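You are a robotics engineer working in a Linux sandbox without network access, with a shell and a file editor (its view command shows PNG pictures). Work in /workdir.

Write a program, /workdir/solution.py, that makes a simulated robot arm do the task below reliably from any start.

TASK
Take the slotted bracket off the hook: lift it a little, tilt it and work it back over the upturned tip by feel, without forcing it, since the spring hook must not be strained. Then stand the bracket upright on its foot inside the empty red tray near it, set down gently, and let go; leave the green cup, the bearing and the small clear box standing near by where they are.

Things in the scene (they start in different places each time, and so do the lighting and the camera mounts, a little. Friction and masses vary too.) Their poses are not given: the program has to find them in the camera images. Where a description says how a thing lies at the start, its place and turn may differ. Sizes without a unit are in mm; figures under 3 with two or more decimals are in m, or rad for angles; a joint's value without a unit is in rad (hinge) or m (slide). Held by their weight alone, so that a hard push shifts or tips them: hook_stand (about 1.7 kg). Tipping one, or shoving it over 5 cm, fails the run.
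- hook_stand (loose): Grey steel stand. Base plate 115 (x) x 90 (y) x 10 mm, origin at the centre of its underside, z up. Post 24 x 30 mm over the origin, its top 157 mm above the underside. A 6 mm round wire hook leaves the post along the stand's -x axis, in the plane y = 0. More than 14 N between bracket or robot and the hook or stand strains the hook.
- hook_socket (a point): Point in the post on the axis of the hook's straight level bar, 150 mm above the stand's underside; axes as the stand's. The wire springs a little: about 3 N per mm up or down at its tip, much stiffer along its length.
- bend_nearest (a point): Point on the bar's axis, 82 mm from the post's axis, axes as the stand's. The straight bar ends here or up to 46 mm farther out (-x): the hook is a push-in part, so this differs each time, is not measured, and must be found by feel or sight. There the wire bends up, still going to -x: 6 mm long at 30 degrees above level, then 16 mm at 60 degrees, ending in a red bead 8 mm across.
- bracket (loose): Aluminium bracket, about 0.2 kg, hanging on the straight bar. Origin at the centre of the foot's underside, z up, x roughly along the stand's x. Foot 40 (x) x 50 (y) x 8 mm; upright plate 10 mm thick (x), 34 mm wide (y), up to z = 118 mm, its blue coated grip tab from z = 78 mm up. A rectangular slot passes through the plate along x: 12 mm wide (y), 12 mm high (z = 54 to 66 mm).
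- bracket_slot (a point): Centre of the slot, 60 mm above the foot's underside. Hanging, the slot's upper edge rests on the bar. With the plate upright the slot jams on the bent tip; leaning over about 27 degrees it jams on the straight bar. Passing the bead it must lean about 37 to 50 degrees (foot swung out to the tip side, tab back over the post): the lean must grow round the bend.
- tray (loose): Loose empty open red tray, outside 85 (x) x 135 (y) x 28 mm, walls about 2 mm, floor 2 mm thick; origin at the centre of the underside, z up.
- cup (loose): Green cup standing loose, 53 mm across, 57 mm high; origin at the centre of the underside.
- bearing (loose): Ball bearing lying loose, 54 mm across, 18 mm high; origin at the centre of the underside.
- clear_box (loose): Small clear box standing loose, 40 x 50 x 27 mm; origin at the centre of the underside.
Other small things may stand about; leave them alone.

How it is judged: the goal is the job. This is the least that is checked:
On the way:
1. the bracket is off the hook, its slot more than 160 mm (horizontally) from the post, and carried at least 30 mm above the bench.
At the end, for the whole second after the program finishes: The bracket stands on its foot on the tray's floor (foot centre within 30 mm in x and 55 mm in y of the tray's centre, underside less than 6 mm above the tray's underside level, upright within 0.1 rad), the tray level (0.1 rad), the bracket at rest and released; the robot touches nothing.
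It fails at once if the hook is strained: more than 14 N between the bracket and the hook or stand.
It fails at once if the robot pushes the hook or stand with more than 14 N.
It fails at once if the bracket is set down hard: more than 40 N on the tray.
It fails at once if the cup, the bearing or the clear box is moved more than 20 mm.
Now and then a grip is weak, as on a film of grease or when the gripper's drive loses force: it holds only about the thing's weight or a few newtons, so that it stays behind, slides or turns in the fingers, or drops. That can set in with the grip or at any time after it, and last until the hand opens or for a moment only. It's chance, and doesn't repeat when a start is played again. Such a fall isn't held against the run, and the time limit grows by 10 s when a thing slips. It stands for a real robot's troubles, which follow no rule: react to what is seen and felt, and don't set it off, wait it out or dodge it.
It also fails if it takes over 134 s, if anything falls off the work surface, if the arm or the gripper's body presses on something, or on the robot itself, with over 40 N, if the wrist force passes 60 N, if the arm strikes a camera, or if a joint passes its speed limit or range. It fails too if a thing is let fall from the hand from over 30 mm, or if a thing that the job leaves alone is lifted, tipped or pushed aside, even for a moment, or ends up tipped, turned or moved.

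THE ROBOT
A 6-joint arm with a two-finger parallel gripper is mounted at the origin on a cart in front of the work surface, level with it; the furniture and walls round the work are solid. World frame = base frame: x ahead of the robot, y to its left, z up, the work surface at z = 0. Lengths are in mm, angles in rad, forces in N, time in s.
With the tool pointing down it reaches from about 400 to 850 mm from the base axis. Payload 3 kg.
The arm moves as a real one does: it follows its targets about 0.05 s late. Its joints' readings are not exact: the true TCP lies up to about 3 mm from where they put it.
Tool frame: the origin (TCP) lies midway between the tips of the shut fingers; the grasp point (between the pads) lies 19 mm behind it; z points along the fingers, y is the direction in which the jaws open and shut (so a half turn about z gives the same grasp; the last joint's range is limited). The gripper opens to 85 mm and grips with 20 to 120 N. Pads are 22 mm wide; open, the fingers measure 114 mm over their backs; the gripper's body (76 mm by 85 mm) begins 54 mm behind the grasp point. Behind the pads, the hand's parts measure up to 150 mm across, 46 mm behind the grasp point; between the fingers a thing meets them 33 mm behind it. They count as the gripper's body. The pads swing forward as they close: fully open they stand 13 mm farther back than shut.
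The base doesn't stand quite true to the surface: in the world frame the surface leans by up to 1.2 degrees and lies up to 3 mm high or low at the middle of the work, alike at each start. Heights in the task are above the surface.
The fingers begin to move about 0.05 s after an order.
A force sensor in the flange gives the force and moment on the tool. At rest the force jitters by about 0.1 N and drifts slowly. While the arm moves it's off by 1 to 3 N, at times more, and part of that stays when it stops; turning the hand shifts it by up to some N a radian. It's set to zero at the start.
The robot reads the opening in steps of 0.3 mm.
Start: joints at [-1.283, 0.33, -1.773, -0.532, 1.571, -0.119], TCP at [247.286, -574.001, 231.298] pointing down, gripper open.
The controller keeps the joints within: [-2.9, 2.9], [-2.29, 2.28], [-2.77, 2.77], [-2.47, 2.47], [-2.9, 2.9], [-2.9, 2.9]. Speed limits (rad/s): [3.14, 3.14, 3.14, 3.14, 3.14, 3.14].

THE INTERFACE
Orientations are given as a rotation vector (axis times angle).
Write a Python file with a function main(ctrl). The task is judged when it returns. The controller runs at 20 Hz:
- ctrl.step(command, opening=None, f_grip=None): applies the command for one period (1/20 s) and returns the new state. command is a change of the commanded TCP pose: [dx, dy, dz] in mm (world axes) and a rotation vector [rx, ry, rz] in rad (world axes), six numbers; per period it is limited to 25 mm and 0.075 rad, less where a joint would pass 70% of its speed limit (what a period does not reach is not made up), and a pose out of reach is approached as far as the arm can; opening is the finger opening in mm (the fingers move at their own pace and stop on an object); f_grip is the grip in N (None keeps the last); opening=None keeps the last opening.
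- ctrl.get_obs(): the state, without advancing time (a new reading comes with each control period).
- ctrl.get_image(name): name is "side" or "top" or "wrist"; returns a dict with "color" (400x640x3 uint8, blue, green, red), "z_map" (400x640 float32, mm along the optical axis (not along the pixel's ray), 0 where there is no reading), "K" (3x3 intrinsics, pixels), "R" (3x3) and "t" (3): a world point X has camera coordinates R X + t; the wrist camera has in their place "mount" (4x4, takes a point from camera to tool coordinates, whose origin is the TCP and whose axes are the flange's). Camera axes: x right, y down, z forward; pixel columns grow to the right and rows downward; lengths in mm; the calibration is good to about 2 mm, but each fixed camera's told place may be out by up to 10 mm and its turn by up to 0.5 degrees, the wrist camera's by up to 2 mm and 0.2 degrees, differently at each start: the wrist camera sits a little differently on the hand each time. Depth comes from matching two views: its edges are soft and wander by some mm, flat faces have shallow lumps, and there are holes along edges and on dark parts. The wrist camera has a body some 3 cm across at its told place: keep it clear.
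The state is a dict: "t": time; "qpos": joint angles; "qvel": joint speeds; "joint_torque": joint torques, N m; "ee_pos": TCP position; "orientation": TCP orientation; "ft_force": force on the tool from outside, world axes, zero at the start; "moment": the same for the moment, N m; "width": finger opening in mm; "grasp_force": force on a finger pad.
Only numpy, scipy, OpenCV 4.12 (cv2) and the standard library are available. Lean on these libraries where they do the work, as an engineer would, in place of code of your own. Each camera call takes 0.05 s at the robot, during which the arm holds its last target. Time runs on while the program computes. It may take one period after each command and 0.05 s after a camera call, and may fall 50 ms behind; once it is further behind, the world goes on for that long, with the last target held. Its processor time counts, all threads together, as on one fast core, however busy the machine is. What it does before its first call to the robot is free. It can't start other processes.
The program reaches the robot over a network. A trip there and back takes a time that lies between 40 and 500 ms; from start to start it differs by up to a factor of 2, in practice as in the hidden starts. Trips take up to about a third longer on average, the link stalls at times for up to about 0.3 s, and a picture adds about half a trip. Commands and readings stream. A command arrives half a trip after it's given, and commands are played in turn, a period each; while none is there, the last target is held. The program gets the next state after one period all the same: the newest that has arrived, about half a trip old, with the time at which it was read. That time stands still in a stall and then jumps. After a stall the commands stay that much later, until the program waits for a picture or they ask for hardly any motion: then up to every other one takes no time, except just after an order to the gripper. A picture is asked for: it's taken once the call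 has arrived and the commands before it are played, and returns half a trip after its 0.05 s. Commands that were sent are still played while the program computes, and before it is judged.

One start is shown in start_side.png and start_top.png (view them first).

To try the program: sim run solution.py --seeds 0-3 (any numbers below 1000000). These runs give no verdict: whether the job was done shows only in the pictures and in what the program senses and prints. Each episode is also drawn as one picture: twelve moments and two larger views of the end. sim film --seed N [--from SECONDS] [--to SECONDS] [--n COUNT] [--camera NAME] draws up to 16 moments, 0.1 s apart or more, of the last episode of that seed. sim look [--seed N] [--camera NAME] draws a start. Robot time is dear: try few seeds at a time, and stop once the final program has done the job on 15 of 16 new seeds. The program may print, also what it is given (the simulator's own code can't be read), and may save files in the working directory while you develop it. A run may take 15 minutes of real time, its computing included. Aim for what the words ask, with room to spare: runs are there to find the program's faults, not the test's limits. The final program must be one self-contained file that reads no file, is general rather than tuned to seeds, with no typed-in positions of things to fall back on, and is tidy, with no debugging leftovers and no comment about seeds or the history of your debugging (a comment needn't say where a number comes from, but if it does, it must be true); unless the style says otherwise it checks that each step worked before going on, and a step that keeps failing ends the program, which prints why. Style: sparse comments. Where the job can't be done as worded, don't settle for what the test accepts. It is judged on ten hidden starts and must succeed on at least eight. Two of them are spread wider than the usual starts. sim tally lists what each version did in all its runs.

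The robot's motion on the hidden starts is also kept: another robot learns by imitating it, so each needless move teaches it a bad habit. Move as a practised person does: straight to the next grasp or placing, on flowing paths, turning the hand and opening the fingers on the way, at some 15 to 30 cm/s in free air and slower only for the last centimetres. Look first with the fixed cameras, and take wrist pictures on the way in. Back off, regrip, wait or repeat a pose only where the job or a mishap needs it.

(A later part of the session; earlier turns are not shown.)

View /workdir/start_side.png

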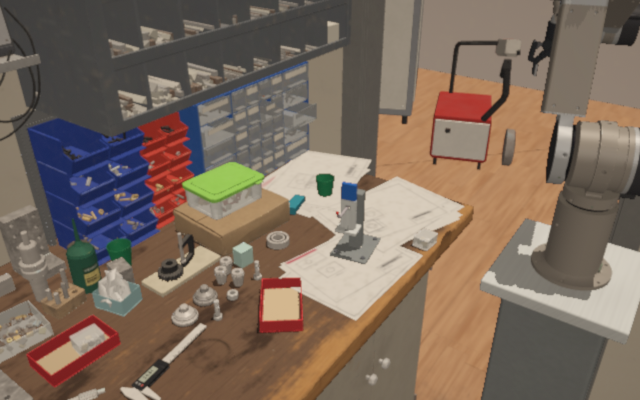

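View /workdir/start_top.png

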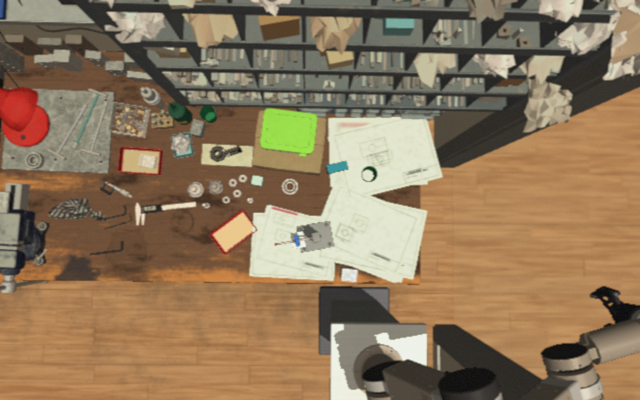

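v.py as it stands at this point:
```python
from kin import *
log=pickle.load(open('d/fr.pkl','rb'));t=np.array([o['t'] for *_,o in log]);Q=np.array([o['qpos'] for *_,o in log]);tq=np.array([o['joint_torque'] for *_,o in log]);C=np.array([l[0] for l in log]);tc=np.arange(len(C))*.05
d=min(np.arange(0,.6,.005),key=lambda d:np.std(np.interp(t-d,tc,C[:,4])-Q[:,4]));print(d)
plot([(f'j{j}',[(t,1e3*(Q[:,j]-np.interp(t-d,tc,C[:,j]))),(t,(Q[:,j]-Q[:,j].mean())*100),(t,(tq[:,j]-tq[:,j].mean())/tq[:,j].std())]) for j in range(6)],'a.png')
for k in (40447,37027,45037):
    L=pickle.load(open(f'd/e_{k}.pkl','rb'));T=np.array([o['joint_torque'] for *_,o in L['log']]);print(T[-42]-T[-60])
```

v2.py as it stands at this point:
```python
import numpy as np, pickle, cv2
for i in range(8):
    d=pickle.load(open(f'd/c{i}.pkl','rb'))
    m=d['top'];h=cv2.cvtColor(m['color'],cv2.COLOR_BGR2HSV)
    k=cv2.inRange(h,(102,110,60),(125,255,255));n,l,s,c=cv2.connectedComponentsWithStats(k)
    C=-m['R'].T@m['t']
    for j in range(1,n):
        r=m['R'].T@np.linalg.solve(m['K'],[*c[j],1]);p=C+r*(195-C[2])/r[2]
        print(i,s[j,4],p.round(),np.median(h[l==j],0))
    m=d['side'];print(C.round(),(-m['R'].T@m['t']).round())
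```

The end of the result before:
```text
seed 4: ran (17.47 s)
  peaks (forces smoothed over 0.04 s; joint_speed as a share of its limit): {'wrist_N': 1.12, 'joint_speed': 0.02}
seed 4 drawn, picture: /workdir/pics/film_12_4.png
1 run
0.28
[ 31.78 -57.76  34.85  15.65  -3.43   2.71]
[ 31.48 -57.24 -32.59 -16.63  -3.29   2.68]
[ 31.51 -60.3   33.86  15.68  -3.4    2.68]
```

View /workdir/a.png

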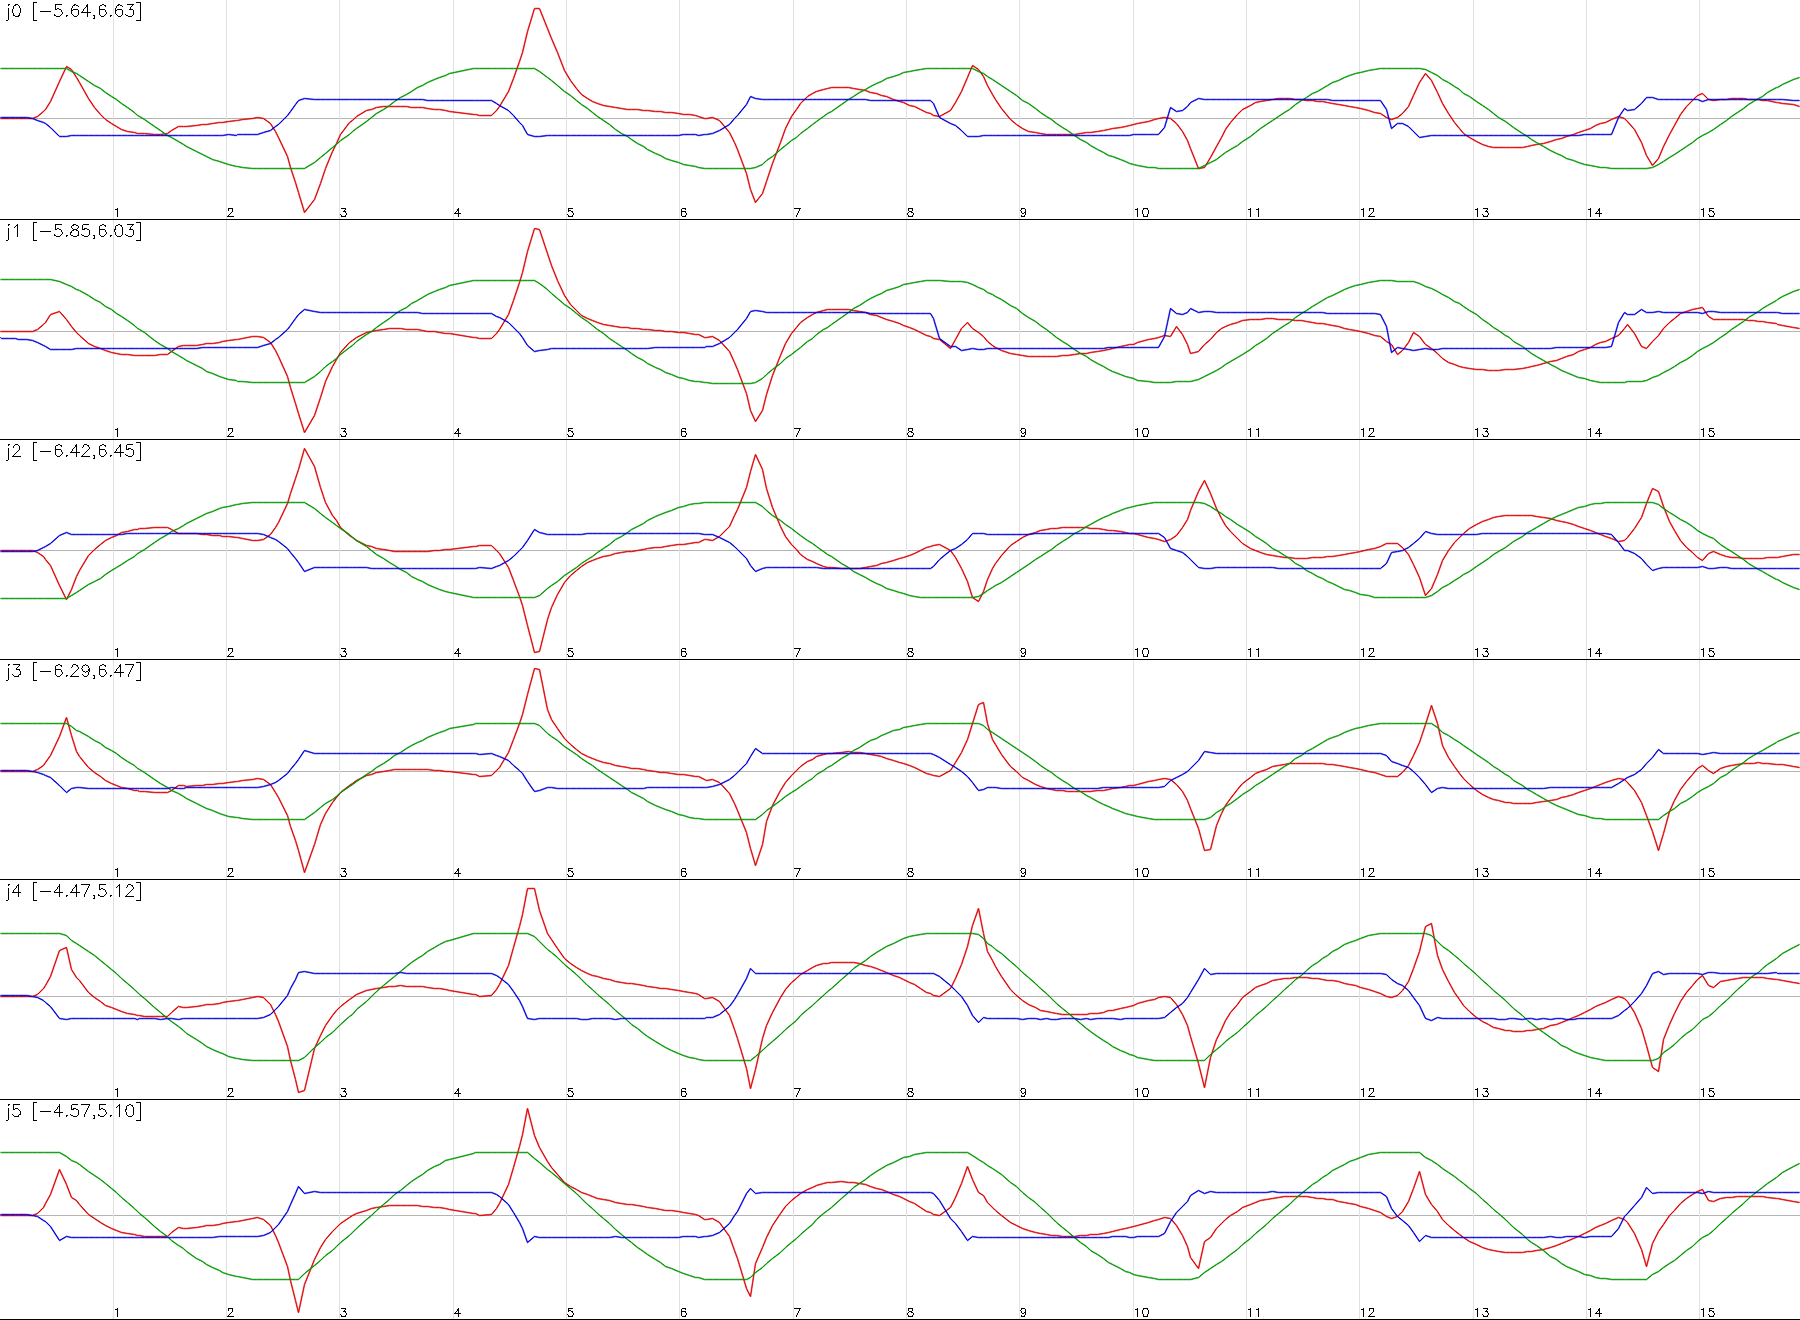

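```bash
cd /workdir; cat > p1.py <<'E'
"""Take the slotted bracket off its hook and stand it in the red tray.

Units are mm, rad, N and s. Poses are 4x4 matrices in the robot's base frame.
"""
import itertools

import cv2
import numpy as np
from scipy.interpolate import BSpline, PchipInterpolator
from scipy.optimize import least_squares, minimize
from scipy.spatial.transform import Rotation

cv2.setNumThreads(1)

DT = 0.05
EX, EY, EZ = np.eye(3)
REACH = (330, 880)

# Boxes are (low corner, high corner) in the thing's own frame.
FOOT = np.array([[-20, -25, 0], [20, 25, 8.]])
PLATE = np.array([[-5, -17, 8], [5, 17, 78.]])
TAB = np.array([[-5, -17, 78], [5, 17, 118.]])
BASE = np.array([[-57.5, -45, 0], [57.5, 45, 10.]])
POST = np.array([[-12, -15, 10], [12, 15, 157.]])
TRAY = np.array([[-42.5, -67.5, 0], [42.5, 67.5, 28.]])
SLOT = np.array([0, 0, 60.])
BAR_Z, HANG_Z = 150., 87.
BEND_RANGE = (82., 128.)
KNEE = np.array([-5.196, 0, 3.])
BEAD = np.array([-13.196, 0, 16.856])
WIRE_R, BEAD_R = 3., 4.


class Failure(Exception):
    """A step did not work and the job cannot go on."""


# ---------------------------------------------------------------- geometry

def unit(v):
    return v / (np.linalg.norm(v, axis=-1, keepdims=True) + 1e-12)


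def rot(vector):
    return cv2.Rodrigues(np.asarray(vector, float))[0]


def pose(R=np.eye(3), p=(0, 0, 0)):
    T = np.eye(4)
    T[:3, :3], T[:3, 3] = R, p
    return T


def inv(T):
    return pose(T[:3, :3].T, -T[:3, :3].T @ T[:3, 3])


def apply(T, points):
    return np.asarray(points) @ T[:3, :3].T + T[:3, 3]


def shifted(T, offset):
    return pose(T[:3, :3], T[:3, 3] + offset)


def frame(x, z):
    """Rotation with the given z axis and its x axis as near to x as may be."""
    z = unit(z)
    y = unit(np.cross(z, x))
    return np.column_stack([np.cross(y, z), y, z])


def twist(A, B):
    """Shift and rotation vector, in world axes, that take pose A to pose B."""
    turn = Rotation.from_matrix(B[:3, :3] @ A[:3, :3].T).as_rotvec()
    return np.r_[B[:3, 3] - A[:3, 3], turn]


def angle(a, b):
    return np.arccos(np.clip(unit(a) @ unit(b), -1, 1))


def flat(v):
    return np.hypot(v[..., 0], v[..., 1])


def corners(box):
    return np.array(list(itertools.product(*box.T)))


def box_distance(points, box):
    d = np.maximum(box[0] - points, points - box[1])
    return np.linalg.norm(np.maximum(d, 0), axis=1) + np.minimum(d.max(1), 0)


def box_hides(eye, points, box):
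    ray = points - eye + 1e-9
    a, b = (box[0] + 0.3 - eye) / ray, (box[1] - 0.3 - eye) / ray
    near, far = np.minimum(a, b).max(1), np.maximum(a, b).min(1)
    return (near < far) & (near < 1) & (far > 0)


def box_outline(eye, box, spacing):
    """Points on a box's silhouette, and the direction of the edge at each."""
    facing = np.array([eye < box[0], eye > box[1]])
    points, tangents = [], []
    for k, a, b in itertools.product(range(3), (0, 1), (0, 1)):
        i, j = (k + 1) % 3, (k + 2) % 3
        if facing[a, i] != facing[b, j]:
            count = max(2, int((box[1, k] - box[0, k]) / spacing))
            edge = np.empty((count, 3))
            edge[:, i], edge[:, j] = box[a, i], box[b, j]
            edge[:, k] = np.linspace(box[0, k] + 2.5, box[1, k] - 2.5, count)
            points.append(edge)
            tangents.append(np.tile(np.eye(3)[k], (count, 1)))
    return np.vstack(points), np.vstack(tangents)


# -------------------------------------------------------------- perception

class View:
    """One picture, with its camera placed in the world."""

    def __init__(self, image, tool=None):
        self.tool = tool
        self.T = inv(pose(image["R"], image["t"])) if tool is None else tool @ image["mount"]
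        self.eye = self.T[:3, 3]
        self.K, self.depth = image["K"], image["z_map"]
        self.P = self.K @ inv(self.T)[:3]
        self.color = cv2.GaussianBlur(image["color"].astype(np.float32), (0, 0), 0.6)
        hsv = cv2.cvtColor(self.color.astype(np.uint8), cv2.COLOR_BGR2HSV)
        self.blue = cv2.inRange(hsv, (102, 95, 30), (125, 255, 255)) > 0
        self.red = (cv2.inRange(hsv, (0, 100, 30), (5, 255, 255))
                    | cv2.inRange(hsv, (170, 100, 30), (180, 255, 255))) > 0

    def project(self, points):
        h = apply(self.P, points)
        return h[..., :2] / np.maximum(h[..., 2:], 1)

    def rays(self, pixels):
        xy = (pixels - self.K[:2, 2]) / np.diag(self.K)[:2]
        return xy @ self.T[:3, :2].T + self.T[:3, 2]

    def at_height(self, pixels, bench, height):
        rays = self.rays(pixels)
        along = (height - bench.height(self.eye)) / (rays @ bench.up)
        return self.eye + rays * along[..., None]

    def cloud(self, mask=True, stride=1):
        v, u = np.array(np.nonzero(((self.depth > 0) & mask)[::stride, ::stride])) * stride
        return self.eye + self.rays(np.column_stack([u, v])) * self.depth[v, u, None]

    def faces(self):
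        """Mask of the depth readings that lie clear of the smeared edges."""
        return cv2.morphologyEx(self.depth, cv2.MORPH_GRADIENT, np.ones((5, 5))) < 7

    def sample(self, layer, points):
        """A layer's values where the points appear, zero outside the picture."""
        u, v = np.rint(self.project(points)).astype(int).T
        rows, cols = layer.shape
        inside = (u >= 0) & (u < cols) & (v >= 0) & (v < rows)
        return layer[v.clip(0, rows - 1), u.clip(0, cols - 1)] * inside

    def find_edges(self, points, tangents, span):
        """Search across each model edge for the picture's: (pixel, normal, weight)."""
        pixels = self.project(points)
        along = unit(self.project(points + tangents) - pixels)
        normals = along[:, ::-1] * [1, -1]
        steps = np.arange(-span - 1, span + 1.1, 0.5)
        grid = pixels[:, None] + steps[:, None] * normals[:, None]
        profile = sum(cv2.remap(self.color, (grid + k * along[:, None]).astype(np.float32), None,
                                cv2.INTER_LINEAR, borderMode=cv2.BORDER_REPLICATE)
                      for k in (-1.5, 0, 1.5)) / 3
        change = profile[:, 3:] - profile[:, :-3]
        steps = steps[3:] - 0.75
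        # Shadows change brightness alone, so a change of hue counts for more.
        contrast = np.linalg.norm(change - 0.6 * change.mean(2, keepdims=True), axis=2)
        left, mid, right = contrast[:, :-2], contrast[:, 1:-1], contrast[:, 2:]
        score = mid * (mid >= left) * (mid >= right) * np.exp(-(steps[1:-1] / span) ** 2)
        best = np.arange(len(pixels)), score.argmax(1)
        curve = np.maximum(2 * mid[best] - left[best] - right[best], 1e-3)
        offset = steps[1:-1][best[1]] + 0.25 * np.clip((right[best] - left[best]) / curve, -1, 1)
        return pixels + offset[:, None] * normals, normals, np.clip((score[best] - 2) / 8, 0, 1)


def blobs(mask, min_area):
    count, labels, stats, centres = cv2.connectedComponentsWithStats(mask.astype(np.uint8))
    return [(centres[i], labels == i) for i in range(1, count)
            if stats[i, cv2.CC_STAT_AREA] >= min_area]


def in_reach(p):
    return (flat(p) > REACH[0]) & (flat(p) < REACH[1]) & (p[..., 0] > 0)


class Bench:
    """The work surface as one view sees it."""

    def __init__(self, view):
        points = view.cloud(stride=4)
        points = points[in_reach(points) & (abs(points[:, 2]) < 40)]
        if len(points) < 100:
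            raise Failure("the work surface is not in view")
        A = np.column_stack([points[:, :2], np.ones(len(points))])
        plane = np.array([0, 0, np.median(points[:, 2])])
        for limit in (12, 7, 4, 3, 3):
            near = abs(A @ plane - points[:, 2]) < limit
            plane = np.linalg.lstsq(A[near], points[near, 2], rcond=None)[0]
        self.up = unit(np.r_[-plane[:2], 1])
        self.origin = plane[2] * EZ

    def height(self, points):
        return (points - self.origin) @ self.up

    def below(self, point):
        return point - self.height(point) * self.up


class Body:
    """A thing of known shape, whose pose is fitted to depth and to colour edges."""

    boxes, spacings, pivot = (), (), np.zeros(3)

    def __init__(self, T):
        self.T = T

    def nudged(self, x):
        """Pose after a shift and a turn about the pivot, both in the body's axes."""
        R = rot(x[3:6])
        return self.T @ pose(R, x[:3] + self.pivot - R @ self.pivot)

    def place(self, points, x):
        return apply(self.nudged(x), points)

    def accept(self, x):
        self.T = self.nudged(x)

    def distance(self, points, T=None):
        local = apply(inv(self.T if T is None else T), points)
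        return np.min([box_distance(local, box) for box in self.boxes], axis=0)

    def hides(self, eye, points):
        back = inv(self.T)
        eye, points = apply(back, eye), apply(back, points)
        return np.any([box_hides(eye, points, box) for box in self.boxes], axis=0)

    def outline(self, eye):
        return [box_outline(eye, box, gap) for box, gap in zip(self.boxes, self.spacings)]

    def match(self, view, others, span):
        parts = self.outline(apply(inv(self.T), view.eye))
        local, tangents = (np.vstack(column) for column in zip(*parts))
        points = apply(self.T, local)
        seen = view.sample(np.ones_like(view.blue), points)
        for body in (self, *others):
            seen &= ~body.hides(view.eye, points)
        if view.hand is not None:
            seen &= ~view.hand.hides(view.eye, points)
        pixels, normals, weights = view.find_edges(points, tangents @ self.T[:3, :3].T, span)
        return view, local[seen], pixels[seen], normals[seen], weights[seen]

    def fit(self, views, sigma, spans, others=()):
        """Refine the pose, trusted to sigma so far. Returns the share of outline found."""
        sigma = np.array(sigma, float)
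        total = np.zeros(len(sigma))
        cloud = np.vstack([view.cloud(view.faces(), stride=4) for view in views])
        cloud = cloud[self.distance(cloud) < 8]

        def edge_errors(x):
            return np.concatenate([((view.project(self.place(local, x)) - pixels) * normals).sum(1)
                                   for view, local, pixels, normals, _ in matches])

        def residuals(x):
            errors = np.r_[edge_errors(x) / 0.6, self.distance(near, self.nudged(x)) / 1.5]
            robust = np.sign(errors) * np.sqrt(np.log1p(errors ** 2))
            return np.r_[robust * np.r_[weights, np.full(len(near), DW)], (total + x) / sigma]

        for span in spans:
            matches = [self.match(view, others, span) for view in views]
            weights = np.concatenate([match[-1] for match in matches])
            near = cloud[(self.distance(cloud) < 4) & (apply(inv(self.T), cloud)[:, 2] > 6)]
            near = near[::1 + len(near) // 200]
            x = least_squares(residuals, np.zeros(len(sigma)), x_scale=sigma, max_nfev=5).x
            self.accept(x)
            total += x
        found = (abs(edge_errors(0 * total)) < 1) & (weights > 0.3)
        return found.sum() / max(len(found), 20)


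DW = 0.5


class Fingers(Body):
    def __init__(self, tool, width):
        super().__init__(tool)
        half = width / 2
        side = [np.array([[-13, half - 1.5, -40], [13, half + 10, 2]]),
                np.array([[-15, half + 6, -50], [15, half + 19, -6]]),
                np.array([[-21, 0, -110], [21, half + 45, -42]])]
        self.boxes = side + [np.sort(box * [1, -1, 1], axis=0) for box in side]


class Bracket(Body):
    boxes, spacings, pivot = (FOOT, PLATE, TAB), (3, 5, 1.5), np.array([0, 0, 100.])

    def slot(self):
        return apply(self.T, SLOT)

    def tab_overlap(self, view):
        """Share of the blue near the bracket that falls on the modelled tab."""
        hull = cv2.convexHull(np.rint(view.project(apply(self.T, corners(TAB)))).astype(np.int32))
        tab = cv2.fillConvexPoly(np.zeros(view.blue.shape, np.uint8), hull, 1)
        tab = cv2.dilate(tab, np.ones((3, 3))) > 0
        touching = sum(mask.sum() for _, mask in blobs(view.blue, 30) if (mask & tab).any())
        return (view.blue & tab).sum() / max(touching, 100)


class Stand(Body):
    boxes, spacings, pivot = (BASE, POST), (6, 5), np.array([-70, 0, BAR_Z])

    def __init__(self, T, length):
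        super().__init__(T)
        self.length = length

    def bend(self):
        return np.array([-self.length, 0, BAR_Z])

    def place(self, points, x):
        on_tip = points[:, :1] < 0.5 - self.length
        return super().place(points - on_tip * x[6] * EX, x)

    def accept(self, x):
        super().accept(x)
        self.length += x[6]

    def outline(self, eye):
        parts, bend = super().outline(eye), self.bend()
        for start, end, count in (([-36, 0, BAR_Z], bend + 2 * EX, 24),
                                  (bend + 0.9 * KNEE + 0.1 * BEAD, bend + 0.4 * KNEE + 0.6 * BEAD, 4)):
            axis = np.linspace(start, end, count)
            tangents = np.tile(unit(axis[-1] - axis[0]), (count, 1))
            across = WIRE_R * unit(np.cross(tangents, axis - eye))
            parts += [(axis + across, tangents), (axis - across, tangents)]
        sight = unit(bend + BEAD - eye)
        turns = np.linspace(-2, 2, 24)
        radial = np.column_stack([np.cos(turns), np.sin(turns)]) @ frame(BEAD - KNEE, sight)[:, :2].T
        return parts + [(bend + BEAD + BEAD_R * radial, np.cross(sight, radial))]


def find_hanging_tab(view, bench):
    """The top of the hanging bracket and the top of the post beside it."""
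    cloud = view.cloud(stride=1 if view.tool is None else 2)
    raised = cloud[abs(bench.height(cloud) - 150) < 22]
    found = []
    for centre, mask in blobs(view.blue, 8):
        tab = view.at_height(centre, bench, HANG_Z + 103)
        heights = bench.height(view.cloud(cv2.dilate(mask.astype(np.uint8), np.ones((5, 5))) > 0))
        if not in_reach(tab) or not len(heights) or not 140 < np.percentile(heights, 90) < 225:
            continue
        near = raised[(flat(raised - tab) > 28) & (flat(raised - tab) < 135)]
        if len(near) < 10:
            continue
        near = near[::1 + len(near) // 400]
        post = near[(flat(near[:, None] - near) < 15).sum(1).argmax()]
        for _ in range(3):
            on_post = flat(near - post) < 22
            post = near[on_post].mean(0)
        found.append((on_post.mean() * min(mask.sum(), 30), tab, post))
    if not found:
        raise Failure("no bracket is seen hanging on a stand")
    return max(found, key=lambda item: item[0])[1:]


def find_hook(view, bench):
    """Stand and hanging bracket from a wrist picture."""
    tab, post = find_hanging_tab(view, bench)
    cloud = view.cloud(view.faces(), stride=2)
    cap = cloud[(flat(cloud - post) < 28) & (abs(bench.height(cloud) - POST[1, 2]) < 6)]
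    if len(cap) > 20:
        post = cap.mean(0)
    red = view.cloud(view.red)
    red = red[(abs(bench.height(red) - BAR_Z - BEAD[2]) < 15) & (flat(red - tab) < 125)]
    if len(red) < 4:
        raise Failure("the hook's bead is not seen")
    bead = np.median(red, axis=0)
    bead += 3 * unit(bead - view.eye)
    R = frame(post - bead, bench.up)
    stand = Stand(pose(R, bench.below(post)), (post - bead) @ R[:, 0] + BEAD[0])

    blue = apply(inv(stand.T), view.cloud(view.blue))
    crest = blue[(abs(blue[:, 2] - HANG_Z - 115) < 6) & (flat(blue) < 140)]
    if len(crest) < 10:
        raise Failure("the top of the bracket is not seen")
    origin = apply(stand.T, np.r_[np.median(crest[:, :2], axis=0), HANG_Z])
    bracket = Bracket(pose(frame(R[:, 0], EZ), origin))
    stand.fit([view], (4, 4, 2, 0.004, 0.004, 0.04, 4), (7, 4, 2), [bracket])
    bracket.fit([view], (4, 4, 2, 0.03, 0.03, 0.1), (8, 5, 3, 2), [stand])
    return stand, bracket
E
sed -i 's/def __init__(self, image, tool=None):/def __init__(self, image, tool=None, width=None):/; s/^        self.tool = tool$/        self.tool = tool\n        self.hand = None if tool is None else Fingers(tool, width)/' p1.py
cat > dv.py <<'E'
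import numpy as np, cv2
from p1 import *
def W(m):o=m['obs'];return View(m,pose(rot(o['orientation']),o['ee_pos']),o['width'])
def draw(v,bodies,c=None,s=2.5,w=250,h=190):
    c=v.project(apply(bodies[0].T,bodies[0].pivot*[1,1,.85])) if c is None else c
    M=np.array([[s,0,s*(w/2-c[0])],[0,s,s*(h/2-c[1])]]);im=cv2.warpAffine(v.color,M,(int(w*s),int(h*s))).astype('u1')
    for b in bodies:
        _,l,px,n,wt=b.match(v,[o for o in bodies if o is not b],2)
        for p,k in zip(v.project(apply(b.T,l)),wt):cv2.circle(im,tuple(np.rint((M@[*p,1])*8).astype(int)),8,(0,255,0) if k>.3 else (0,255,255),-1,cv2.LINE_AA,3)
    return im
def show(T):return np.r_[T[:3,3],Rotation.from_matrix(T[:3,:3]).as_euler('xyz',degrees=True)]
np.set_printoptions(precision=2,suppress=True,linewidth=200)
E
cat > v.py <<'E'
from dv import *
import pickle,time,copy,p1
cols=[]
for k in (40447,37027,45037):
    L=pickle.load(open(f'd/e_{k}.pkl','rb'));V=[W(m) for m in L['im']]
    t=time.process_time();b=Bench(V[0]);s,br=find_hook(V[0],b);print('time',time.process_time()-t)
    ims=[draw(V[0],[s,br])]
    for dw in(0,.5,3):
      p1.DW=dw
      for ii in ([0],[2],[3],[6],[5],[0,3]):
        s2,b2=copy.deepcopy((s,br));vs=[V[i] for i in ii]
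        a=s2.fit(vs,(2,2,2,.004,.004,.02,2),(4,2,2),[b2]);c=b2.fit(vs,(2,2,2,.03,.03,.05),(4,2,2),[s2])
        print(dw,str(ii).ljust(6),'%.2f %.2f'%(a,c),apply(s2.T,s2.bend()),show(s2.T)[3:],'%.1f %.1f'%(s2.length,b.height(s2.T[:3,3])),show(inv(s2.T)@b2.T@pose(p=SLOT)),round(b2.tab_overlap(vs[0]),2))
        if dw==.5 and len(ii)==2:ims+=[draw(V[3],[s2,b2]),draw(V[5],[s2,b2])]
    cols.append(np.vstack(ims))
cv2.imwrite('a.png',np.hstack(cols))
for i in range(8):
    v=View(pickle.load(open(f'd/c{i}.pkl','rb'))['top']);print(*find_hanging_tab(v,Bench(v)))
E
OMP_NUM_THREADS=1 python3 v.py
```

View /workdir/a.png

```text
time 0.07394317600000005
0 [0]    0.74 0.65 [548.19  56.09 145.94] [  -0.41   -0.31 -124.09] 119.8 -13.4 [-45.48  -0.52 142.77   0.56   1.68   0.82] 1.0
0 [2]    0.70 0.83 [548.87  56.83 147.18] [  -0.49    0.07 -123.94] 120.9 -13.0 [-48.19  -0.56 141.63   0.6   -0.26  -2.31] 1.0
0 [3]    0.61 0.82 [548.85  59.45 145.82] [  -0.54   -0.27 -123.61] 122.4 -13.6 [-47.95  -0.1  148.28   0.78   0.17   1.1 ] 1.0
0 [6]    0.75 0.81 [547.33  58.8  143.68] [  -0.64    0.14 -123.58] 123.2 -16.7 [-48.6    0.22 150.18   0.74  -0.34   1.22] 1.0
0 [5]    0.66 0.70 [549.9   60.53 145.43] [  -0.48   -0.1  -123.57] 122.1 -14.4 [-45.86   0.29 152.29   0.92  -0.31  -1.14] 1.0
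0 [0, 3] 0.60 0.67 [548.49  55.68 149.34] [  -0.56   -0.09 -124.22] 119.7 -10.5 [-48.76   0.27 150.15   0.23  -0.25   2.04] 1.0
0.5 [0]    0.72 0.57 [548.4   55.3  149.58] [  -0.54   -0.77 -124.2 ] 117.7 -8.8 [-45.7   -0.4  147.91   0.49   1.56   0.94] 1.0
0.5 [2]    0.61 0.68 [548.24  55.15 150.74] [  -0.6    -0.28 -123.81] 118.9 -8.7 [-46.95  -0.69 147.12   0.71   0.77  -0.72] 1.0
0.5 [3]    0.59 0.80 [549.73  56.03 152.08] [  -0.95   -0.1  -124.  ] 120.4 -7.7 [-48.51  -0.84 146.5    0.83  -0.13   1.92] 1.0
0.5 [6]    0.58 0.78 [548.08  55.74 149.95] [  -1.     -0.73 -123.77] 118.6 -8.5 [-46.47  -0.52 147.61   0.71   0.44   1.87] 1.0
0.5 [5]    0.61 0.71 [548.8   55.34 150.63] [  -0.63   -0.   -124.38] 117.4 -9.3 [-45.93  -0.49 147.6    1.02  -0.3   -0.42] 1.0
0.5 [0, 3] 0.60 0.67 [548.49  55.38 149.81] [  -0.62   -0.84 -124.13] 117.5 -8.5 [-46.82  -0.02 148.51   0.27   0.53   1.99] 1.0
3 [0]    0.68 0.57 [548.69  55.03 151.42] [  -0.17   -0.11 -124.53] 119.0 -8.3 [-47.13  -0.38 147.13   0.03   0.89   1.22] 1.0
3 [2]    0.57 0.68 [548.14  54.51 151.95] [  -0.46   -0.   -124.12] 121.4 -8.1 [-49.95  -0.57 146.74   0.54   0.51  -0.3 ] 1.0
3 [3]    0.52 0.78 [549.7   56.14 152.47] [  -0.38    0.18 -123.29] 119.7 -7.9 [-47.78  -1.45 147.09   0.08  -0.4    1.3 ] 1.0
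3 [6]    0.56 0.78 [548.38  55.13 151.68] [  -0.04    0.13 -123.85] 120.0 -8.6 [-48.22  -0.83 147.49  -0.51  -0.39   2.08] 1.0
3 [5]    0.59 0.55 [548.86  55.48 150.52] [  -0.04    0.04 -124.  ] 118.2 -9.5 [-46.22  -0.78 147.23   0.16   0.11  -0.09] 1.0
3 [0, 3] 0.57 0.66 [549.11  55.07 152.28] [  -0.45    0.16 -124.45] 119.8 -8.1 [-48.9   -0.34 147.01   0.07  -0.47   2.12] 1.0
time 0.07136042799999998
0 [0]    0.79 0.91 [512.75 272.46 148.37] [ -0.42   0.57 -76.15] 96.8 -11.5 [-52.77  -0.29 143.05  -0.    -0.47   0.49] 1.0
0 [2]    0.81 0.93 [513.14 273.19 149.7 ] [ -0.11   0.45 -76.39] 96.8 -9.9 [-54.34  -0.36 142.45   0.28  -0.42  -0.44] 1.0
0 [3]    0.68 0.91 [513.84 273.39 152.87] [ -0.23   0.47 -76.61] 95.1 -6.8 [-51.41  -2.96 138.52   0.51  -0.3    1.52] 1.0
0 [6]    0.60 0.91 [513.19 272.79 152.13] [ -0.24   0.43 -76.52] 95.2 -7.5 [-51.91  -2.26 139.82   0.15  -0.34   1.33] 1.0
0 [5]    0.58 0.70 [513.18 272.81 152.87] [ -0.08   0.14 -76.65] 95.9 -6.2 [-56.68  -2.85 140.21   0.75  -1.38   0.84] 1.0
0 [0, 3] 0.73 0.72 [512.87 273.23 150.43] [ -0.3    0.53 -76.36] 96.3 -9.3 [-53.29  -0.25 145.18  -0.15  -0.55   1.56] 1.0
0.5 [0]    0.68 0.81 [513.26 272.78 153.65] [ -0.44   0.18 -76.44] 97.0 -5.5 [-53.11  -0.53 139.62   0.04   0.78   0.53] 1.0
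0.5 [2]    0.70 0.79 [514.13 271.79 154.88] [ -0.27   0.39 -76.53] 94.0 -4.6 [-52.79  -0.61 144.16   0.44  -0.18  -0.69] 1.0
0.5 [3]    0.71 0.71 [514.59 273.33 154.74] [ -0.31   0.38 -76.75] 94.1 -4.7 [-52.05  -0.84 145.55   0.53  -0.25   3.67] 1.0
0.5 [6]    0.63 0.73 [514.13 272.72 155.01] [ -0.38   0.39 -76.61] 93.8 -4.5 [-51.76  -1.32 143.61   0.22  -0.55   2.  ] 1.0
0.5 [5]    0.57 0.61 [514.3  271.58 154.98] [ -0.18   0.05 -76.91] 94.5 -4.0 [-53.96  -0.84 146.18   0.77  -0.44   0.19] 1.0
0.5 [0, 3] 0.70 0.63 [513.44 273.05 151.93] [ -0.32  -0.3  -76.56] 95.0 -6.5 [-52.85  -0.46 147.3   -0.07   0.44   2.97] 1.0
3 [0]    0.65 0.65 [513.39 272.89 154.09] [ -0.34   0.27 -76.77] 96.3 -5.2 [-54.13  -0.17 146.21  -0.02  -0.24   0.87] 1.0
3 [2]    0.62 0.73 [514.18 271.69 154.95] [ -0.04   0.17 -76.95] 97.4 -4.2 [-56.2   -0.24 146.18   0.22   0.1   -0.55] 1.0
3 [3]    0.63 0.63 [514.5  273.25 154.31] [  0.03  -0.01 -77.33] 95.7 -4.5 [-53.95  -0.4  146.53  -0.69   0.14   4.57] 1.0
3 [6]    0.61 0.69 [514.16 272.7  155.1 ] [  0.08   0.44 -77.47] 96.2 -4.5 [-54.48  -0.09 146.39  -0.41  -0.63   3.51] 1.0
3 [5]    0.49 0.54 [514.76 271.12 155.83] [ -0.43   0.48 -76.71] 94.1 -3.8 [-53.56  -0.97 146.33   0.37  -0.5   -0.95] 1.0
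3 [0, 3] 0.58 0.60 [514.17 273.19 154.  ] [ -0.21  -0.03 -77.15] 95.8 -4.8 [-53.83  -0.63 146.48  -0.17   0.4    3.46] 1.0
time 0.07193971799999987
0 [0]    0.87 0.80 [564.9  236.43 146.16] [  -0.3     0.16 -106.87] 111.3 -13.2 [-48.72  -0.52 144.45   0.32   0.64  -0.92] 1.0
0 [2]    0.73 0.95 [565.45 237.22 147.29] [  -0.34    0.21 -106.7 ] 112.0 -12.2 [-51.37  -0.7  143.59   0.31  -0.29  -2.98] 1.0
0 [3]    0.73 0.83 [564.05 239.1  146.27] [  -0.18    0.09 -106.86] 111.8 -13.0 [-50.47   0.13 149.74  -0.64  -0.25   0.45] 1.0
0 [6]    0.74 0.82 [564.16 236.79 147.94] [  -0.38    0.07 -106.94] 110.4 -11.3 [-49.72  -0.55 147.47  -0.22  -0.42  -0.18] 1.0
0 [5]    0.65 0.73 [564.59 242.33 144.99] [   0.05   -0.18 -107.25] 112.9 -13.7 [-49.85   0.49 149.91   0.03  -0.89  -2.03] 1.0
0 [0, 3] 0.61 0.61 [565.52 237.36 150.21] [  -0.39    0.2  -106.98] 111.6 -9.2 [-51.62   0.29 151.2   -0.26  -0.99   1.19] 1.0
0.5 [0]    0.77 0.64 [565.61 235.68 151.47] [  -0.36   -0.68 -107.15] 107.7 -6.3 [-47.55  -0.52 147.24   0.2    1.12   0.96] 1.0
0.5 [2]    0.71 0.77 [565.59 234.91 152.21] [  -0.01   -0.4  -107.55] 107.2 -6.1 [-47.94  -0.08 146.69  -0.26   0.43  -2.79] 1.0
0.5 [3]    0.52 0.79 [566.47 236.32 153.12] [  -0.57   -0.09 -107.32] 110.6 -5.8 [-51.55  -1.3  146.01  -0.41  -0.2    1.19] 1.0
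0.5 [6]    0.70 0.73 [565.84 235.05 152.99] [  -0.4    -0.03 -107.58] 108.0 -6.0 [-48.85  -0.77 146.67  -0.58  -0.45   0.78] 1.0
0.5 [5]    0.67 0.63 [565.67 235.69 152.05] [   0.35   -0.21 -109.23] 107.2 -6.6 [-48.56   1.12 146.91  -0.09  -0.29  -0.18] 1.0
0.5 [0, 3] 0.61 0.62 [566.18 236.32 152.62] [  -0.43   -0.17 -107.32] 110.0 -6.1 [-50.77  -0.39 147.61  -0.24  -0.6    1.49] 1.0
3 [0]    0.72 0.65 [565.96 235.62 153.18] [   0.05   -0.14 -107.59] 109.5 -5.6 [-49.48  -0.32 146.78  -0.2    0.3    1.25] 1.0
3 [2]    0.56 0.75 [565.76 234.14 154.08] [  -0.33    0.24 -107.22] 109.6 -5.4 [-50.91  -0.75 146.17   0.07  -0.16  -3.2 ] 1.0
3 [3]    0.45 0.74 [566.93 236.09 153.65] [   0.52    0.23 -107.48] 110.1 -5.8 [-51.14  -1.26 146.46  -1.46  -0.47   1.6 ] 1.0
3 [6]    0.47 0.75 [566.17 234.84 153.77] [   0.46    0.3  -107.11] 109.9 -5.8 [-50.96  -1.52 146.79  -1.39  -0.74   0.37] 1.0
3 [5]    0.50 0.55 [565.98 235.07 152.69] [  -0.18    0.01 -106.92] 107.7 -6.3 [-48.86  -1.12 146.61   0.09  -0.1   -2.98] 1.0
3 [0, 3] 0.54 0.49 [566.4  236.12 153.15] [  -0.06   -0.06 -107.55] 110.0 -5.8 [-50.48  -0.47 146.75  -0.44   0.11   1.03] 1.0
[512.67  -1.08 198.39] [483.74 -38.66 152.52]
[515.67 244.63 195.59] [530.32 194.63 149.16]
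[555.97 182.22 202.07] [540.21 133.39 151.21]
[550.02  52.2  198.01] [521.31   7.5  150.59]
[493.22 217.79 195.95] [490.65 169.91 145.4 ]
[596.62  25.85 191.56] [562.93 -18.43 142.42]
[472.74  82.53 200.  ] [469.69  25.61 149.53]
[559.46 167.19 200.94] [555.35 107.3  152.37]
```

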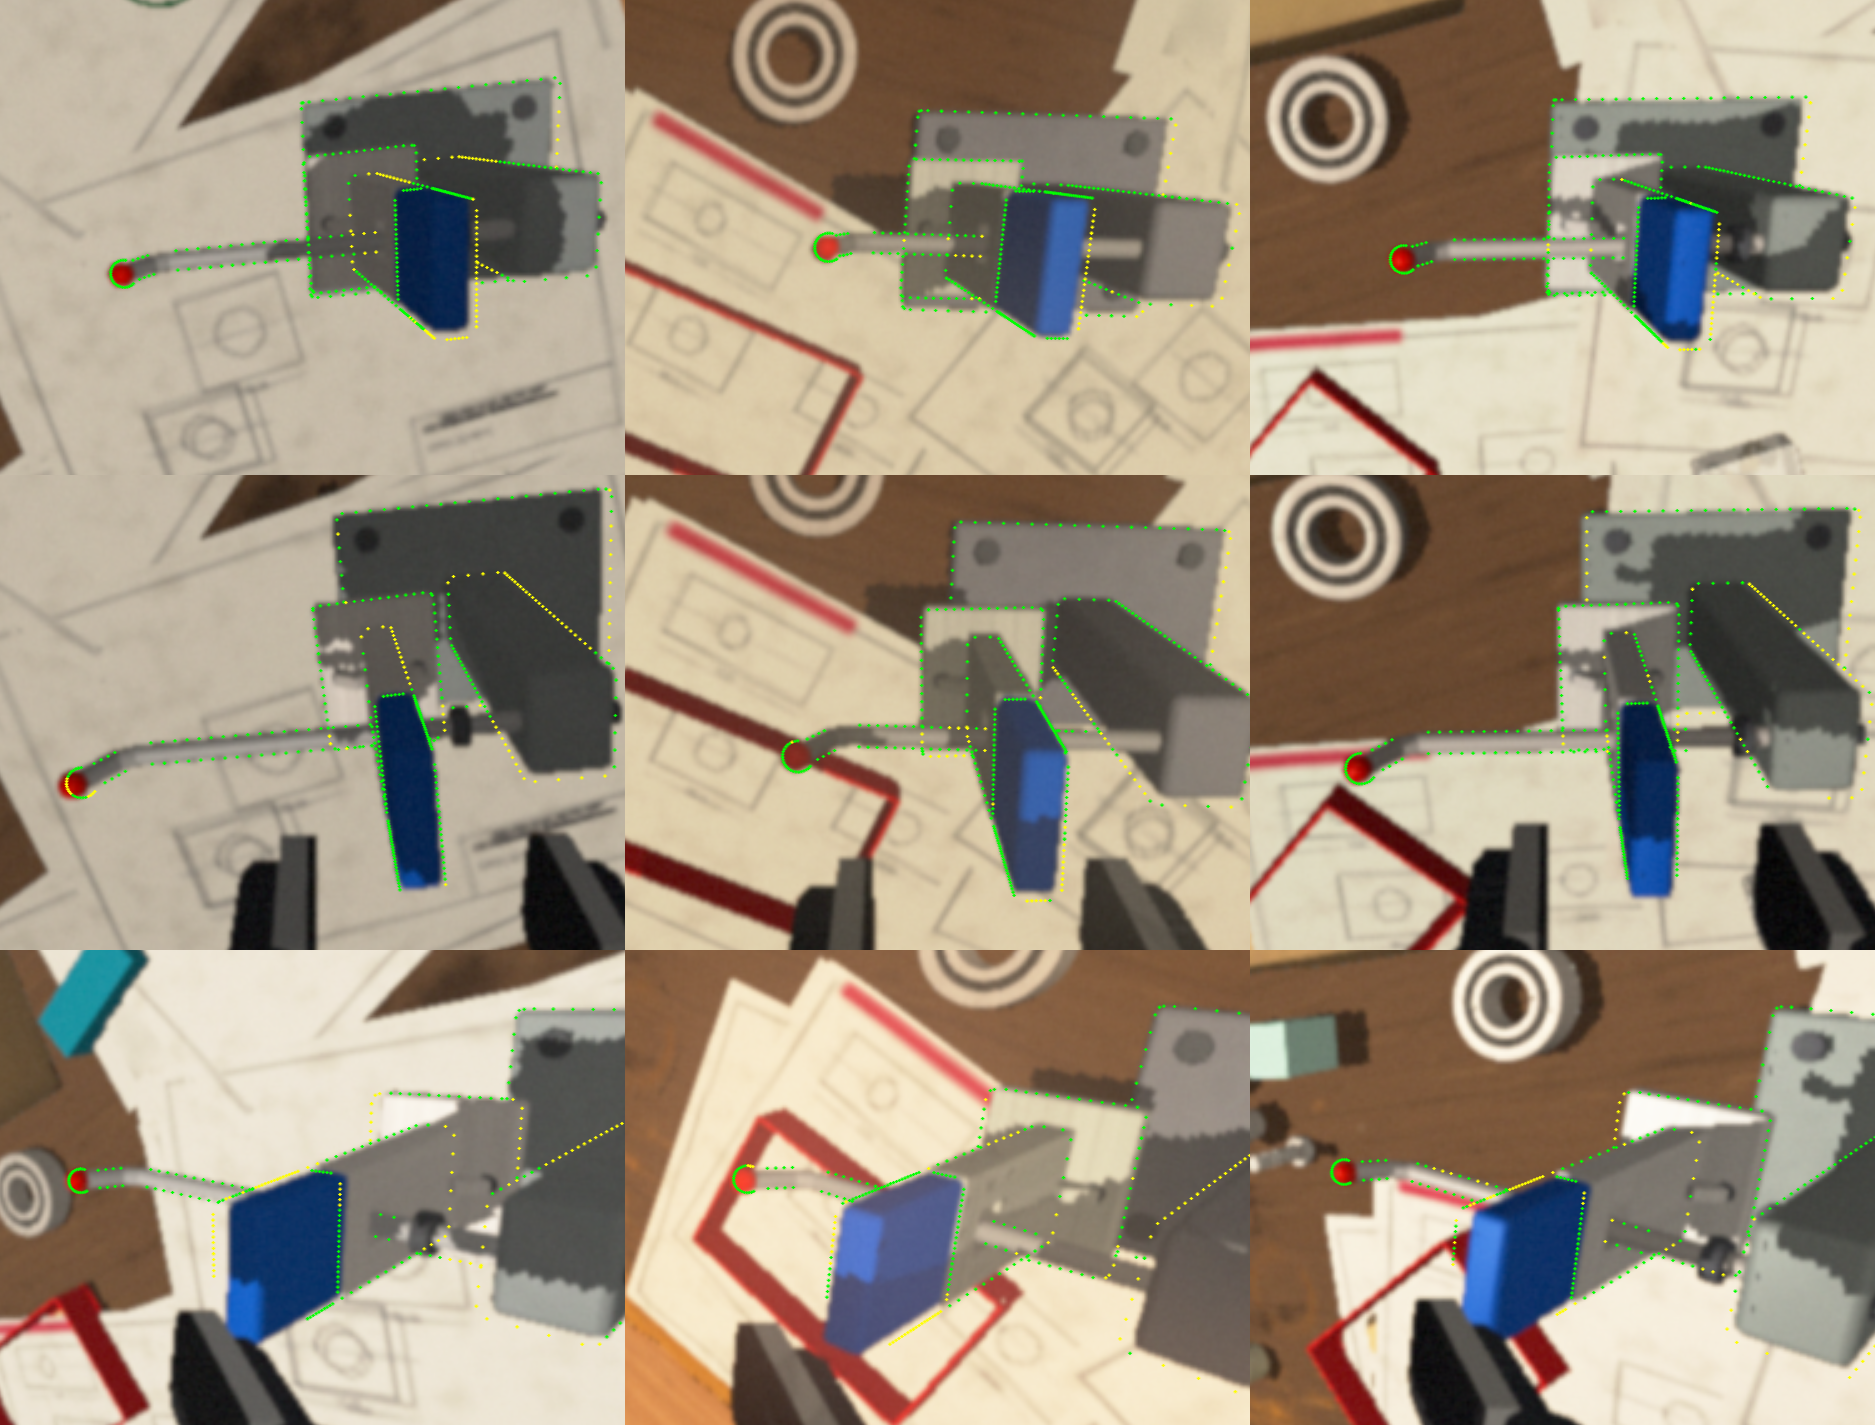

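```bash
cd /workdir; cat > cal.py <<'E'
from dv import *
import pickle
sift=cv2.SIFT_create(contrastThreshold=.015)
for k in (40447,37027,45037):
    L=pickle.load(open(f'd/e_{k}.pkl','rb'));ms=L['im'][1:];V=[W(m) for m in ms]
    F=[sift.detectAndCompute(m['color'],(m['z_map']>185).astype('u1')) for m in ms];M=[]
    for i,j in itertools.combinations(range(len(V)),2):
        for a,b in cv2.BFMatcher().knnMatch(F[i][1],F[j][1],k=2):
            if a.distance<.65*b.distance:M.append([i,j,*F[i][0][a.queryIdx].pt,*F[j][0][a.trainIdx].pt])
    M=np.array(M);M[:,2:]-=.25;I,J=M[:,:2].astype(int).T
    def tri(x):
        T=np.array([v.T@pose(rot(x[4:7]/1e3),x[7:10]) for v in V])
        def r(i,p):
            n=(p-x[1:3])/x[0];n=n*(1+x[3]/100*(n**2).sum(1,keepdims=True));return np.einsum('nij,nj->ni',T[i,:3,:3],np.c_[n,np.ones(len(n))])
        a,b=r(I,M[:,2:4]),r(J,M[:,4:]);d=T[J,:3,3]-T[I,:3,3];n=np.cross(a,b);z=(np.cross(d,b)*n).sum(1)/(n*n).sum(1)
        return (unit(np.cross(d,a))*b).sum(1)*x[0],z,T[I,:3,3]+a*z[:,None],np.linalg.norm(d,axis=1)
    x0=np.r_[333.3,318.43,199.18,np.zeros(7)]
    x=least_squares(lambda x:np.r_[tri(x)[0],x[4:7]/10,x[7:]/4],x0,loss='cauchy',f_scale=.4).x
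    print(k,len(M),x,np.median(abs(tri(x0)[0])),np.median(abs(tri(x)[0])))
    for xx in(x0,x):
        e,z,P,bl=tri(xx);zm=np.array([V[i].depth[int(round(v)),int(round(u))] for i,u,v in zip(I,*M[:,2:4].T)]);g=(abs(e)<.6)&(abs(zm/z-1)<.07)&(bl>60)
        print('  ',[(lo,int(w.sum()),round(float(np.median((zm-z)[w])),1)) for lo in(150,250,350,400,450,550) if (w:=g&(z>lo)&(z<lo+100)).any()])
        w=g&(abs(P[:,2])<15);A=np.c_[P[w,:2]-[520,150],np.ones(w.sum())];c=least_squares(lambda c:A@c-P[w,2],np.zeros(3),loss='cauchy').x;print('   plane',np.degrees(c[:2]),c[2])
E
python3 cal.py
```

```text
40447 2490 [325.32 330.01 203.07  -0.08  -3.8   -5.61   0.39  15.93  -0.31   8.45] 0.6270977300062364 0.5342165642820198
   [(150, 2, -4.6), (250, 114, -0.6), (350, 725, -1.4), (400, 585, -1.8), (450, 186, -2.2)]
   plane [-0.42  0.13] 8.336528358297224
   [(150, 3, 2.1), (250, 64, 9.1), (350, 769, 8.3), (400, 636, 8.6), (450, 161, 9.7)]
   plane [-0.01  0.68] 9.443354338570524
37027 2459 [325.47 324.31 202.25   0.26  -2.91   1.4    2.77  10.17 -19.11   0.5 ] 0.5549227305401285 0.4581776991580409
   [(250, 20, -1.6), (350, 916, -3.3), (400, 595, -3.6), (450, 62, -4.6), (550, 3, -7.7)]
   plane [-0.04 -0.21] 8.139276341197123
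   [(150, 2, 3.9), (250, 55, 8.1), (350, 940, 6.5), (400, 563, 6.8), (450, 36, 7.3), (550, 2, 5.4)]
   plane [-0.49 -0.68] 9.916548162921151
45037 2803 [330.64 331.33 199.81   0.17  -1.09  -7.19  -4.89  15.06   0.2    5.38] 0.6877578021140704 0.31694306956311386
   [(150, 11, 0.1), (250, 25, -0.8), (350, 786, -2.0), (400, 657, -2.5), (450, 159, -2.5), (550, 2, -7.6)]
   plane [ 0.51 -0.31] 9.283066587739071
   [(150, 4, 3.9), (250, 33, 2.5), (350, 1224, 1.6), (400, 976, 1.6), (450, 208, 2.6)]
   plane [0.19 0.43] 6.110153152341125
```

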